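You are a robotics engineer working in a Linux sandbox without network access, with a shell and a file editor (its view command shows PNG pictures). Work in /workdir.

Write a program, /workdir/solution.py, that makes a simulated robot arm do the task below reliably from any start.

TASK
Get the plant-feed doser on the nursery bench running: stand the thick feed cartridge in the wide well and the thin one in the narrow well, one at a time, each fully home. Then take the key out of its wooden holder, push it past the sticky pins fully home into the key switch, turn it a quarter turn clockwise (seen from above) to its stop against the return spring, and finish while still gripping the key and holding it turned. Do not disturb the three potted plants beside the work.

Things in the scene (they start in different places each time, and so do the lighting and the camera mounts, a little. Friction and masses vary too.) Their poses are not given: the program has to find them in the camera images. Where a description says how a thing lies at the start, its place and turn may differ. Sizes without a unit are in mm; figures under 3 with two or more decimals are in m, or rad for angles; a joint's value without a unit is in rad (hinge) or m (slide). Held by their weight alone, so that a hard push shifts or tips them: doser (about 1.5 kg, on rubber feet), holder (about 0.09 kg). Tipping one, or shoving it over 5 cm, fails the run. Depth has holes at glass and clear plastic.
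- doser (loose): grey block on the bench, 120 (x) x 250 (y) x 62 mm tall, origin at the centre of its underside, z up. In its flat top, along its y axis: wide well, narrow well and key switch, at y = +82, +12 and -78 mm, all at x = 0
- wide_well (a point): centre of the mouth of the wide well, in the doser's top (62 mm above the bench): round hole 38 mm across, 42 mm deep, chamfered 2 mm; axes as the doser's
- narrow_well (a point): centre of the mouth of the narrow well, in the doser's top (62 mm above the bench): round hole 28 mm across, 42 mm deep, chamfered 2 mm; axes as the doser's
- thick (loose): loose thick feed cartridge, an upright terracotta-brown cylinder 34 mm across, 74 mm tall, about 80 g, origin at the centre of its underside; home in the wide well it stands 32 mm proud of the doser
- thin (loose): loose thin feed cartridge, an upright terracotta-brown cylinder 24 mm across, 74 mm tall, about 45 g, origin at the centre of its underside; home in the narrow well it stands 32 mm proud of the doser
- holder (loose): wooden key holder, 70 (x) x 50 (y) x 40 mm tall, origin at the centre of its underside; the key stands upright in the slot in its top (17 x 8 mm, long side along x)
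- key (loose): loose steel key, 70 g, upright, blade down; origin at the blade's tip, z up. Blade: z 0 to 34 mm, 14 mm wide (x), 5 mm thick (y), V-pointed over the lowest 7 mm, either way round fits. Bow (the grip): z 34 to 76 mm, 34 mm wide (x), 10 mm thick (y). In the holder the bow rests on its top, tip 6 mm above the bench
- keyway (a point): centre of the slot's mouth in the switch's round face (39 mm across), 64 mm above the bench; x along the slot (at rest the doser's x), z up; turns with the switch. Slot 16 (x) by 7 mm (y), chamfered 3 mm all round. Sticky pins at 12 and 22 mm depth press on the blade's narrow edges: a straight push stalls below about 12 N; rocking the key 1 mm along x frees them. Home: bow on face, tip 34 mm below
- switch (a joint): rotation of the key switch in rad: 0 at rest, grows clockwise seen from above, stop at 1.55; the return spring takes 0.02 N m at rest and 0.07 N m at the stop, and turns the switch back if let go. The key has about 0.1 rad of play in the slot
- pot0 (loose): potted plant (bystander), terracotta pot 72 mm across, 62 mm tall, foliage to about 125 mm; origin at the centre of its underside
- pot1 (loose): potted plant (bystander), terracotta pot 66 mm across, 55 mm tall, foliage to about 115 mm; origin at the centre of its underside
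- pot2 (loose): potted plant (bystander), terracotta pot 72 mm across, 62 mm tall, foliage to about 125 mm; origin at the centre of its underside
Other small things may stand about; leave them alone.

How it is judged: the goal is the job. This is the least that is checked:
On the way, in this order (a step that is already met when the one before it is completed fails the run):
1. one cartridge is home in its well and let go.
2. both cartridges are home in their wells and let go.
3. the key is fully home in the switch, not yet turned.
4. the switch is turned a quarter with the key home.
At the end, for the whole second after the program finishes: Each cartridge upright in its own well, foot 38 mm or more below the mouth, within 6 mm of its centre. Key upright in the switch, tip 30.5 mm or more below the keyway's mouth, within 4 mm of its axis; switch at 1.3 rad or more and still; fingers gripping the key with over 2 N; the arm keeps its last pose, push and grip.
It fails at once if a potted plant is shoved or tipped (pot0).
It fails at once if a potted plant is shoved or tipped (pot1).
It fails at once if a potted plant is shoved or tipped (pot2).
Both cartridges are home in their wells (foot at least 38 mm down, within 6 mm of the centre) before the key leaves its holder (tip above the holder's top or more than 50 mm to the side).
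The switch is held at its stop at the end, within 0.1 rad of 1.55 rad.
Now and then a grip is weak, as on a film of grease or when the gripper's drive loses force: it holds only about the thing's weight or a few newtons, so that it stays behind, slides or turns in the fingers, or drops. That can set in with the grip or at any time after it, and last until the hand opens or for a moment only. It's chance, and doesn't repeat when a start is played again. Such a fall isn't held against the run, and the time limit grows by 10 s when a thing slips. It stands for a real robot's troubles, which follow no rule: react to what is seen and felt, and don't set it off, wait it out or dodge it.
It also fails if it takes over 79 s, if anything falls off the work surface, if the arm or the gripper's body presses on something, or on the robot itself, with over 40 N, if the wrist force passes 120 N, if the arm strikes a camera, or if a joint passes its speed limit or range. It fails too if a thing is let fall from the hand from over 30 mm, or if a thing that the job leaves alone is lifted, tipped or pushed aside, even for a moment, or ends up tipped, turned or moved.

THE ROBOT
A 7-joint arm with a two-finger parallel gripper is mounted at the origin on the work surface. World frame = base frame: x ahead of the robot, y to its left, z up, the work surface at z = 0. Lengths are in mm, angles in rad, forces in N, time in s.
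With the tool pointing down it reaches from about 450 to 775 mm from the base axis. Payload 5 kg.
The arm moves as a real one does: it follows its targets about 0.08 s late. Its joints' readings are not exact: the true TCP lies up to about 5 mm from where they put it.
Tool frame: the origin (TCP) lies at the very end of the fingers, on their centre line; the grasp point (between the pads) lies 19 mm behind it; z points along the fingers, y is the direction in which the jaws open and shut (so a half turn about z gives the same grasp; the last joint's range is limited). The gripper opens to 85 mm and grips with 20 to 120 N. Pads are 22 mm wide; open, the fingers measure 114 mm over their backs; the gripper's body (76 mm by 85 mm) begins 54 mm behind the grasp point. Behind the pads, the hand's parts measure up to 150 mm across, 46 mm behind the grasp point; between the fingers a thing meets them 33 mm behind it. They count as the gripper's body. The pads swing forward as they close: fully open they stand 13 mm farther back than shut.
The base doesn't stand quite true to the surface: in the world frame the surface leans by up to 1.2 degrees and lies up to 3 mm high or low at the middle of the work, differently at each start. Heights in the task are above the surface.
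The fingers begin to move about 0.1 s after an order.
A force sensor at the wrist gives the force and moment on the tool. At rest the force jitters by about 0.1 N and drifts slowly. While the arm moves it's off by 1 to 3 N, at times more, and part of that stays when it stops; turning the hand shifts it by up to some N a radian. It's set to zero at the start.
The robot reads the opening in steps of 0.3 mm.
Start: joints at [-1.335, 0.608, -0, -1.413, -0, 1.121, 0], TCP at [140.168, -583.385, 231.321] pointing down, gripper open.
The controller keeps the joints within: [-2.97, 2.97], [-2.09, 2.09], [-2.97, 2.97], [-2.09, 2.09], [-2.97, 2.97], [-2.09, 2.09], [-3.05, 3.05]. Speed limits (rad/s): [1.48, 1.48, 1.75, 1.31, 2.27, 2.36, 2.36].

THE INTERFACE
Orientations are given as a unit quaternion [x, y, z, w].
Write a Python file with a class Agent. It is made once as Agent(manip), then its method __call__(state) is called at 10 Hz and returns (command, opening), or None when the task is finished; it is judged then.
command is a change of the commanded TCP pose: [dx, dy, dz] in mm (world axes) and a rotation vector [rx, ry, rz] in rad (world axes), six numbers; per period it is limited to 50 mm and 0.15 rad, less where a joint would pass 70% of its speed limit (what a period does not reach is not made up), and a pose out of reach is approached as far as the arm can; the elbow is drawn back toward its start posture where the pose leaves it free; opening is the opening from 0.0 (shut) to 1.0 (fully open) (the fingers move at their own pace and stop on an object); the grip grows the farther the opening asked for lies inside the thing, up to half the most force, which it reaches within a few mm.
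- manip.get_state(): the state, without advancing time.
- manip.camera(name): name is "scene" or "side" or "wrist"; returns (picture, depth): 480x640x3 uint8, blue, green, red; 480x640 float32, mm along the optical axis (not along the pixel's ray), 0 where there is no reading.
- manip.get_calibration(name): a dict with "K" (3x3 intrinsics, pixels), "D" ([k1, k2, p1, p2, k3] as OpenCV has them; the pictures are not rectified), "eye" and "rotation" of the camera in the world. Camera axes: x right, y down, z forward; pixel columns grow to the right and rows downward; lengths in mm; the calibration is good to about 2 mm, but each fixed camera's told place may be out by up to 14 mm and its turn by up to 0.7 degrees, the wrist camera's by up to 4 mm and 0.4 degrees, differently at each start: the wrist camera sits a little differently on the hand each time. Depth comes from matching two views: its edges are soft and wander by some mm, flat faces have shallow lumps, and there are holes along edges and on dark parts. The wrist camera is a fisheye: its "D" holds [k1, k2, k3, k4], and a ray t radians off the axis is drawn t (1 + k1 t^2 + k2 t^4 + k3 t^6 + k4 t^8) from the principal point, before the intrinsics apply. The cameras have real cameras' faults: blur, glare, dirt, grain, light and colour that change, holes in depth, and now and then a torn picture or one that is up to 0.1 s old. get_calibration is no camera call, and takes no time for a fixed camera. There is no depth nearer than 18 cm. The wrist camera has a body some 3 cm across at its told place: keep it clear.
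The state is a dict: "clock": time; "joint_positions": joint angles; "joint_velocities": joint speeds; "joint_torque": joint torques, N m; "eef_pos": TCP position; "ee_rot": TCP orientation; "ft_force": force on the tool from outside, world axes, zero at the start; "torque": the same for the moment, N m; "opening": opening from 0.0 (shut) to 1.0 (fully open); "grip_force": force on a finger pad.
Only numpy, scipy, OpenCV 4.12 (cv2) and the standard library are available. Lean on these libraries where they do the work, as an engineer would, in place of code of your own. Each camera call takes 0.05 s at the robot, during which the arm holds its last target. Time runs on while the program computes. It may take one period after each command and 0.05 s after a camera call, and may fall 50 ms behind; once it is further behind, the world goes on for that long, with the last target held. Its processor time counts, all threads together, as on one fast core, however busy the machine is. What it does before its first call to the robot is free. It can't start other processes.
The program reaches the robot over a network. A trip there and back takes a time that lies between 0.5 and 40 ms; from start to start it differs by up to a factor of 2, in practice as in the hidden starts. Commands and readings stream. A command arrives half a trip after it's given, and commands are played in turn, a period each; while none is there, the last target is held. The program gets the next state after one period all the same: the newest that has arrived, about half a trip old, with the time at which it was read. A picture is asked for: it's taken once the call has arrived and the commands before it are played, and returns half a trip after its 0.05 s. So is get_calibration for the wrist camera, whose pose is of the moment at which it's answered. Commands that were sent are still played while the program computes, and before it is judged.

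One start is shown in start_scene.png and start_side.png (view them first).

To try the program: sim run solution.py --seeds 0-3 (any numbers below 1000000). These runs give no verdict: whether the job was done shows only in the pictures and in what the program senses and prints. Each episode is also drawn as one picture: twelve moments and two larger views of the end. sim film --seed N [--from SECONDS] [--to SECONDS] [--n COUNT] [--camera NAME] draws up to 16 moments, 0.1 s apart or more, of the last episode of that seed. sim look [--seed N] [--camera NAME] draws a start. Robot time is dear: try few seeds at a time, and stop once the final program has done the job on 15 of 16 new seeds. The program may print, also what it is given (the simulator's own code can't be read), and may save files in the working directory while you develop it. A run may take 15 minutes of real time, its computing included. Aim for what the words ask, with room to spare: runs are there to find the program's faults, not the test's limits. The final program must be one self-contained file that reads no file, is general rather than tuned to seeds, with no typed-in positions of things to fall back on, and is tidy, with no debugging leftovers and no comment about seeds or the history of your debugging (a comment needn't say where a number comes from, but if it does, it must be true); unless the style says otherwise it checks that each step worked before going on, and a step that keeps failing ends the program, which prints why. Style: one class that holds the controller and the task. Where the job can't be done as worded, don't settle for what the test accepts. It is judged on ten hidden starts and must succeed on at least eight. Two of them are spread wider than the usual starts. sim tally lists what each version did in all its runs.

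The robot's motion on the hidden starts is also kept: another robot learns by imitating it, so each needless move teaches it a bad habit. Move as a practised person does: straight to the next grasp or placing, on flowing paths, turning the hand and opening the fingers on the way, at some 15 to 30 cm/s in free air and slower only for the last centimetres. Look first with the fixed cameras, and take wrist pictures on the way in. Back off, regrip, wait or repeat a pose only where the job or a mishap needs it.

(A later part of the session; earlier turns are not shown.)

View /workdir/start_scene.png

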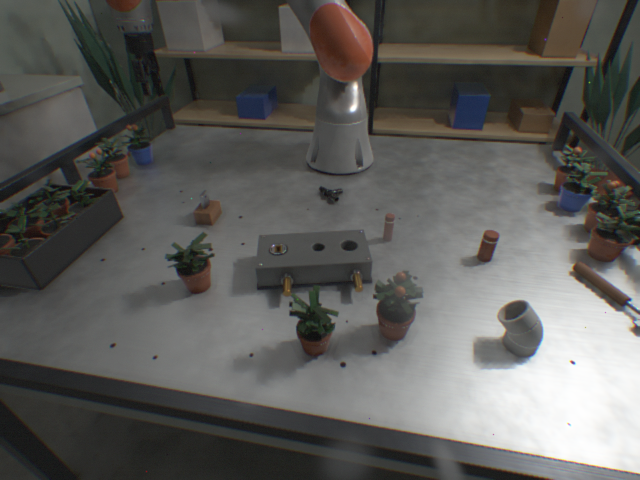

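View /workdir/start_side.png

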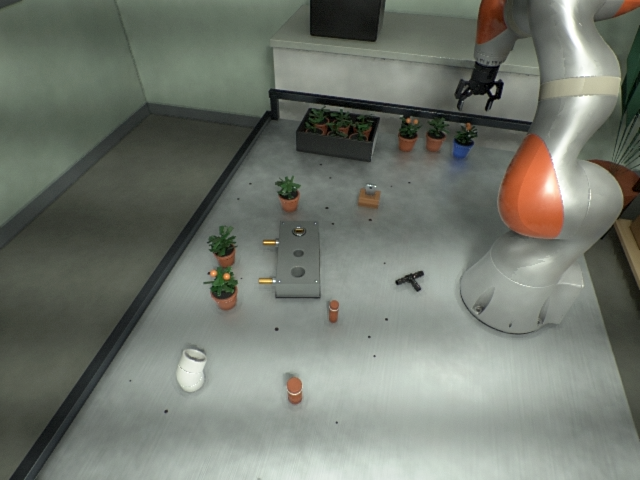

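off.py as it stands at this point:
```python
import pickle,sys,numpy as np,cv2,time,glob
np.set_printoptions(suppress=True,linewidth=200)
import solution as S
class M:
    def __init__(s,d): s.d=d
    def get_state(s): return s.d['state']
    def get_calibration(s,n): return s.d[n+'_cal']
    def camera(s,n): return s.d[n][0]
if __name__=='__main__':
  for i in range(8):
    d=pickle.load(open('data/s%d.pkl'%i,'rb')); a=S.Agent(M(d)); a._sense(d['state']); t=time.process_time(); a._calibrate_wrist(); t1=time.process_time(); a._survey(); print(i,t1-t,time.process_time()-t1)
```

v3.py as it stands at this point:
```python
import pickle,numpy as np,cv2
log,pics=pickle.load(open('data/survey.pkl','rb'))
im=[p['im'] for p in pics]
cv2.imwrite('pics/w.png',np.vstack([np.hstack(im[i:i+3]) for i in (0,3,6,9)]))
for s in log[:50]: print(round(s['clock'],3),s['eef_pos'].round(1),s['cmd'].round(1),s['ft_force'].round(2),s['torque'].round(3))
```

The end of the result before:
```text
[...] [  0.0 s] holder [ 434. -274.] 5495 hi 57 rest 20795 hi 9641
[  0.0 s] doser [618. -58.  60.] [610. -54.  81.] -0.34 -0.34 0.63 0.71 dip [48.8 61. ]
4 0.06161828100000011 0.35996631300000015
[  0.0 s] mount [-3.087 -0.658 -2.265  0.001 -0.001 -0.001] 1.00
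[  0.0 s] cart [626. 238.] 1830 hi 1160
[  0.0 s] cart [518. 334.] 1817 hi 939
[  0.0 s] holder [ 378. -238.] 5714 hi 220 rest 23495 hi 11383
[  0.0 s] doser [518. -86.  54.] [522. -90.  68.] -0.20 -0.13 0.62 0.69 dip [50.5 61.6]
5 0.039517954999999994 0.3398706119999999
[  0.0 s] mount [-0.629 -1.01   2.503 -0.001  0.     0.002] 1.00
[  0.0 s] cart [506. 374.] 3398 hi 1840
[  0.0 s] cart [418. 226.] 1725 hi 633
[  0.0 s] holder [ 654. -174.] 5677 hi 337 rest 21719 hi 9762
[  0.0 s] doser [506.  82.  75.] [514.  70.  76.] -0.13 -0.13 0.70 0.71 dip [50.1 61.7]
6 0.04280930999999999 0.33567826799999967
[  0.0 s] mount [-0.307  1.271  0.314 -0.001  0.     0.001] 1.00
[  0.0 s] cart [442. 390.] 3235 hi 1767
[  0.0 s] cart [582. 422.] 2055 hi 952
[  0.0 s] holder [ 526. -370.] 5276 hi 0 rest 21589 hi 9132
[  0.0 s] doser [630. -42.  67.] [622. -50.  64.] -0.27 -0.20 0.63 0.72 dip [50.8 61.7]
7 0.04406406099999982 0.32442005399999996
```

```bash
cd /workdir; cat > go.sh <<'E'
#!/bin/bash
cat solution.py devtail.py > dev.py; sim run dev.py --seeds $1
E
chmod +x go.sh; ./go.sh 0-1; cat > show.py <<'E'
import pickle,sys,glob,numpy as np,cv2
np.set_printoptions(suppress=True,linewidth=220)
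def load(k): return pickle.load(open(glob.glob('data/r_'+k+'*')[0],'rb'))
if __name__=='__main__':
  d=load(sys.argv[1])
  if sys.argv[2]=='log':
    for l in d['log']:
        if float(sys.argv[3])<=l['clock']<=float(sys.argv[4]): print('%.2f'%l['clock'],l['tcp'].round(2),(l['cmd']-l['tcp']).round(2),'%.3f'%l['cyaw'],'F',l['ft_force'].round(1),'T',l['torque'].round(2),'gap %.1f/%.0f g %.0f'%(l['opening']*85,l['width'],l['grip_force']))
  else:
    ims=[]; lo,hi=(float(sys.argv[3]),float(sys.argv[4])) if len(sys.argv)>3 else (1,99)
    for p in d['pics']:
        if not lo<=p['b']['clock']<=hi: continue
        v=p['im'].copy()
        if p.get('drawn') and sys.argv[2]!='raw':
            for q,s,o in zip(p['drawn'][0].mean(1),*p['drawn'][1:]): cv2.circle(v,tuple(q.round().astype(int).tolist()),1,(0,255,0) if o else (0,0,255) if s else (255,0,0))
        cv2.putText(v,'%.1f'%p['b']['clock'],(5,20),0,.7,(0,255,255),2); ims.append(v)
    ims+=[ims[0]*0]*(-len(ims)%4)
    cv2.imwrite('pics/w.png',cv2.resize(np.vstack([np.hstack(ims[i:i+4]) for i in range(0,len(ims),4)]),None,fx=.78,fy=.78,interpolation=cv2.INTER_AREA))
E
```

```text
seed 0: stopped at 19.24 s: the force at the wrist passed 120 N (19.24 s, 0.28 s of it while the program computed)
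  peaks (forces smoothed over 0.04 s; joint_speed as a share of its limit): {'wrist_N': 121.49, 'joint_speed': 0.46}
  printed:
    [  0.0 s] mount [ 1.463 -0.874  1.042 -0.002  0.     0.003] 1.00
    [  0.0 s] cart [586. 266.] 2137 hi 1542
    [  0.0 s] cart [538. 330.] 1900 hi 799
    [  0.0 s] holder [ 518. -302.] 4899 hi 138 rest 21616 hi 9913
    [  0.0 s] doser [502.  14.  42.] [502.  14.  77.] -0.41 -0.41 0.65 0.70 dip [44.9 61.8]
    [  2.4 s] holder [ 518.  -310.    44.6] 0.80 -> [ 517.63 -306.7    44.45] 0.5861 q 0.69
    [  4.3 s] cartridge [597.  257.6   3.4] top 73.5 -> [599.65 259.26   3.42] 24 q 0.51 0.53
    [  4.6 s] cartridge [597.8 257.2   2.8] top 73.5 -> [594.44 258.85   2.75] 34 q 0.57 0.35
    [  5.8 s] gripped 32.1 [ 0. -0. 49.]
    [  6.7 s] doser [506.   14.   65.9] 0.75 -> [510.39  12.14  71.13] -0.3873 q 0.62
    [  7.0 s] doser [506.    6.   65.4] 0.67 -> [509.18  10.09  65.23] -0.4176 q 0.48
    [  7.6 s] mouth
    [  7.9 s] bottom 0.1
    [  9.0 s] cartridge [543.8 328.6   4. ] top 73.1 -> [540.87 330.36   4.05] 24 q 0.00 0.52
    [  9.4 s] cartridge [545.2 329.    3.1] top 73.2 -> [541.55 330.23   3.08] 24 q 0.33 0.49
    [ 10.6 s] gripped 21.9 [ 0. -0. 49.]
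    [ 12.0 s] doser [506.   10.   66.3] 0.70 -> [504.49  11.92  63.13] -0.3840 q 0.71
    [ 12.4 s] doser [506.   10.   66.4] 0.68 -> [505.67  11.26  64.58] -0.3889 q 0.60
    [ 12.8 s] mouth
    [ 16.6 s] bottom 59.4
    [ 18.4 s] holder [ 546.  -250.    44.1] 0.14 -> [ 545.84 -253.16   44.1 ] -1.0723 q 0.07
    [ 18.7 s] holder [ 538.  -294.    43.1] 0.18 -> [ 538.   -294.     43.07] -1.0000 q 0.00
seed 1: stopped at 8.72 s: the force at the wrist passed 120 N (8.72 s, 0.28 s of it while the program computed)
  peaks (forces smoothed over 0.04 s; joint_speed as a share of its limit): {'wrist_N': 124.36, 'joint_speed': 0.34}
  printed:
    [  0.0 s] mount [ 9.680e-01  2.742e+00  3.410e-01 -1.000e-03  0.000e+00  1.000e-03] 1.00
    [  0.0 s] cart [530. 346.] 3376 hi 1864
    [  0.0 s] cart [594. 358.] 2129 hi 971
    [  0.0 s] holder [ 574. -390.] 5756 hi 91 rest 23538 hi 10108
    [  0.0 s] doser [638.  46.  65.] [650.  46.  64.] 0.36 0.36 0.69 0.74 dip [45.9 61.5]
    [  2.3 s] holder [ 554.  -406.    51.3] 0.21 -> [ 553.71 -407.82   51.34] 1.0106 q 0.06
    [  4.7 s] cartridge [527.7 342.9  11.4] top 73.7 -> [526.94 342.88  11.28] 34 q 0.59 0.41
    [  4.9 s] cartridge [528.  343.8  11.6] top 73.7 -> [524.85 343.14  11.5 ] 34 q 0.71 0.35
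    [  6.1 s] gripped 32.1 [-0. -0. 49.]
    [  7.2 s] doser [646.  46.  74.] 0.76 -> [647.81  50.22  79.53] 0.3574 q 0.62
    [  7.7 s] doser [646.   42.   74.1] 0.66 -> [648.84  46.22  75.19] 0.3397 q 0.41
    [  8.1 s] mouth
    [  8.6 s] bottom 6.3
seed 0 drawn, picture: /workdir/pics/film_11_0.png
seed 1 drawn, picture: /workdir/pics/film_11_1.png
2 run
```

```bash
cd /workdir; cat > off2.py <<'E'
from off import *
d=pickle.load(open('data/s0.pkl','rb')); m=M(d); a=S.Agent(m); a._sense(d['state']); a._calibrate_wrist(); a._survey()
log,pics=pickle.load(open('data/survey.pkl','rb'))
class P:
    def __init__(s,p): s.p=p; s.k='a'
    def get_state(s): return s.p[s.k]
    def camera(s,n): s.k='b'; return s.p['im'],s.p['d']
ims=[]
for i,f in [(1,'h'),(2,'h'),(4,'d'),(5,'d'),(6,'d'),(7,'d'),(8,'d'),(9,'d'),(10,0),(11,0),(10,1),(11,1)]:
    a.manip=P(pics[i]); a._sense(pics[i]['b']); t=time.process_time(); v=a._look('wrist'); t1=time.process_time()
    a._see_holder(v) if f=='h' else a._see_doser(v) if f=='d' else a._see_cartridge(v,a.cartridges[f])
    print('   cpu',round(t1-t,3),round(time.process_time()-t1,3))
    im=cv2.resize(pics[i]['im'],None,fx=3,fy=3,interpolation=cv2.INTER_CUBIC)
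    for q,s,o in zip(v.drawn[0].mean(1),*v.drawn[1:]): cv2.circle(im,tuple((q*3+1).round().astype(int).tolist()),2,(0,255,0) if o else (0,0,255) if s else (255,0,0),-1)
    if f=='d': im=cv2.resize(im,(640,480),interpolation=cv2.INTER_AREA)
    else: c=(v.drawn[0].mean((0,1))*3).astype(int); im=im[c[1]-240:c[1]+240,c[0]-320:c[0]+320]
    ims.append(im)
cv2.imwrite('pics/w.png',np.vstack([np.hstack(ims[i:i+3]) for i in range(0,12,3)]))
E
OMP_NUM_THREADS=1 python3 off2.py
```

View /workdir/pics/w.png

View /workdir/pics/film_11_0.png

```text
[  0.0 s] mount [ 1.459 -0.874  1.035 -0.002  0.     0.003] 1.00
[  0.0 s] cart [586. 266.] 1868 hi 1239
[  0.0 s] cart [538. 330.] 1890 hi 877
[  0.0 s] holder [ 514. -302.] 4993 hi 144 rest 20950 hi 9704
[  0.0 s] doser [498.  14.  42.] [502.  14.  77.] -0.41 -0.41 0.66 0.71 dip [45.  61.2]
[  2.8 s] holder [ 510.  -318.    44.8] 0.72 -> [ 510.31 -316.64   44.57] 0.5181 q 0.77
   cpu 0.015 0.02
[  4.1 s] holder [ 514.  -318.    44.2] 0.61 -> [ 510.89 -317.14   43.88] 0.4865 q 0.77
   cpu 0.017 0.019
[  5.9 s] doser [506.   10.   66.7] 0.77 -> [503.97  12.42  67.  ] -0.3732 q 0.64
   cpu 0.016 0.017
[  6.3 s] doser [506.   10.   66.6] 0.75 -> [504.6   12.57  63.3 ] -0.3838 q 0.66
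   cpu 0.015 0.016
[  6.7 s] doser [506.   10.   66.5] 0.74 -> [505.3   10.87  64.92] -0.3867 q 0.60
   cpu 0.013 0.017
[  7.4 s] doser [506.   10.   66.5] 0.74 -> [505.65  11.19  65.07] -0.3856 q 0.64
   cpu 0.013 0.017
[  8.7 s] doser [506.   10.   66.1] 0.74 -> [506.5   11.31  67.23] -0.3754 q 0.46
   cpu 0.014 0.018
[ 10.2 s] doser [506.   14.   65.8] 0.71 -> [505.48  11.8   63.87] -0.3832 q 0.71
   cpu 0.013 0.018
[ 12.1 s] cartridge [595.6 261.2   4.2] top 73.4 -> [595.43 258.25   4.15] 34 q 0.68 0.41
   cpu 0.013 0.01
[ 13.8 s] cartridge [595.8 261.7   3.8] top 73.3 -> [595.37 257.89   3.74] 34 q 0.69 0.16
   cpu 0.015 0.012
[ 12.1 s] cartridge [544.3 331.1   4.4] top 72.9 -> [544.53 330.73   4.38] 24 q 0.23 0.61
   cpu 0.015 0.01
[ 13.8 s] cartridge [544.2 330.7   4. ] top 73.2 -> [544.87 330.62   3.99] 24 q 0.20 0.54
   cpu 0.014 0.01
```

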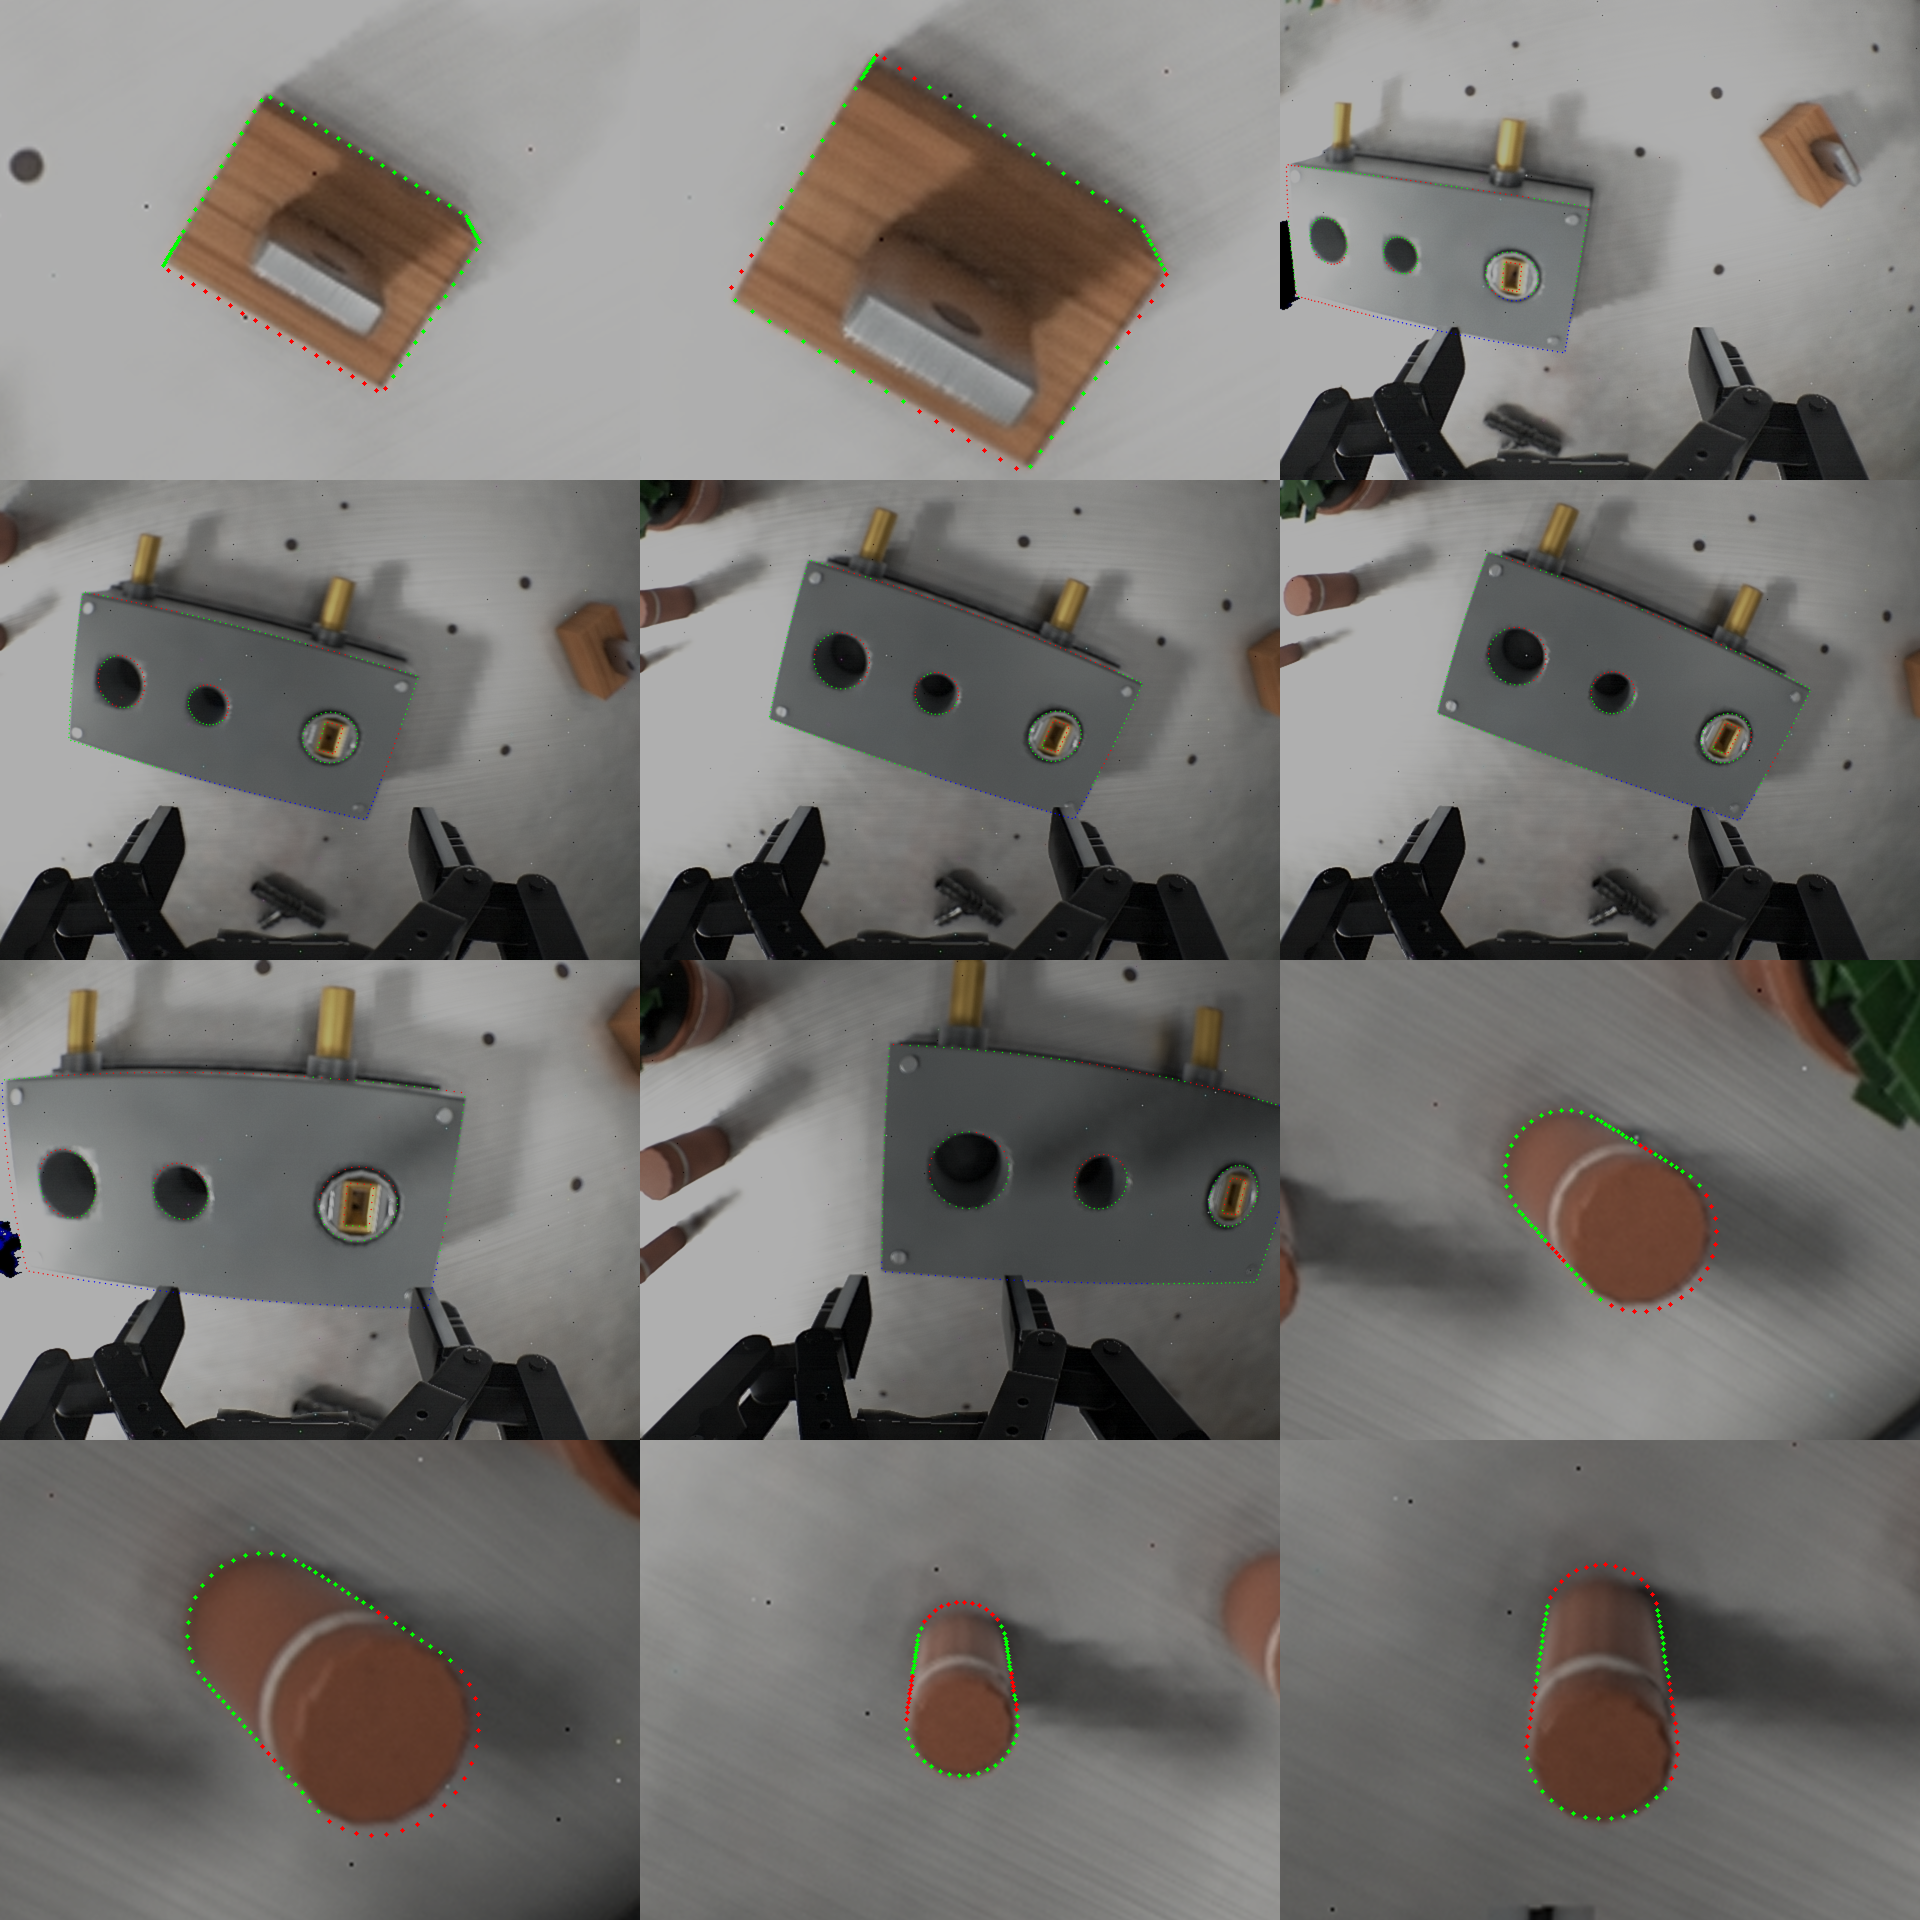

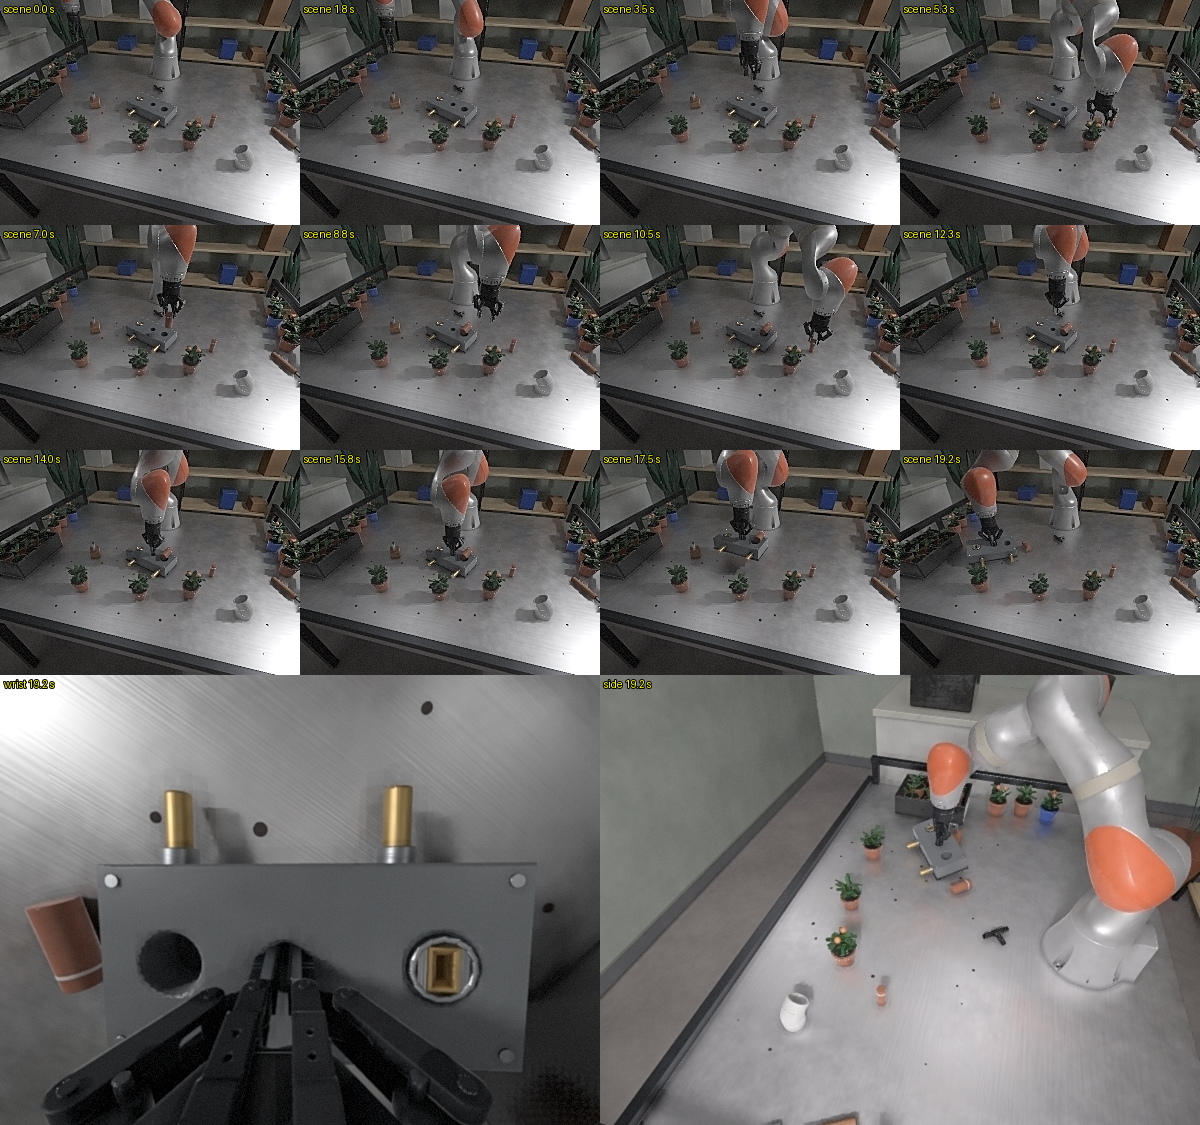

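```bash
cd /workdir; cat > off3.py <<'E'
from off import *
d=pickle.load(open('data/s0.pkl','rb')); m=M(d); a=S.Agent(m); a._sense(d['state']); a._calibrate_wrist(); a._survey()
log,pics=pickle.load(open('data/survey.pkl','rb'))
class P:
    def __init__(s,p): s.p=p; s.k='a'
    def get_state(s): return s.p[s.k]
    def camera(s,n): s.k='b'; return s.p['im'],s.p['d']
ims=[]
for i in (7,8,9):
    a.manip=P(pics[i]); a._sense(pics[i]['b']); v=a._look('wrist')
    a.doser.pos=np.array([505.6,11.3,66.2]); a.doser.yaw=-.384
    x,y=np.meshgrid(np.arange(70,-70,-.15),np.arange(140,-140,-.15),indexing='ij')
    px=a._pixels(v,a._on_doser(np.c_[x.ravel(),y.ravel(),0*x.ravel()])).reshape(*x.shape,2).astype('f4')
    im=cv2.remap(pics[i]['im'],px,None,cv2.INTER_CUBIC); im=cv2.convertScaleAbs(im,alpha=1.4)
    f=lambda P:np.c_[(140-P[:,1])/.15,(70-P[:,0])/.15].round().astype('i4')
    for c in [a._rectangle((120,250)),a._circle(19,(0,82,0)),a._circle(21,(0,82,0)),a._circle(14,(0,12,0)),a._circle(16,(0,12,0)),a._circle(19.5,(0,-78,0)),a._rectangle((22,13),(0,-78,0))]: cv2.polylines(im,[f(c)],True,(0,0,255))
    ims.append(im)
cv2.imwrite('pics/w.png',np.vstack(ims[:2]))
E
OMP_NUM_THREADS=1 python3 off3.py >/dev/null
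```

View /workdir/pics/w.png

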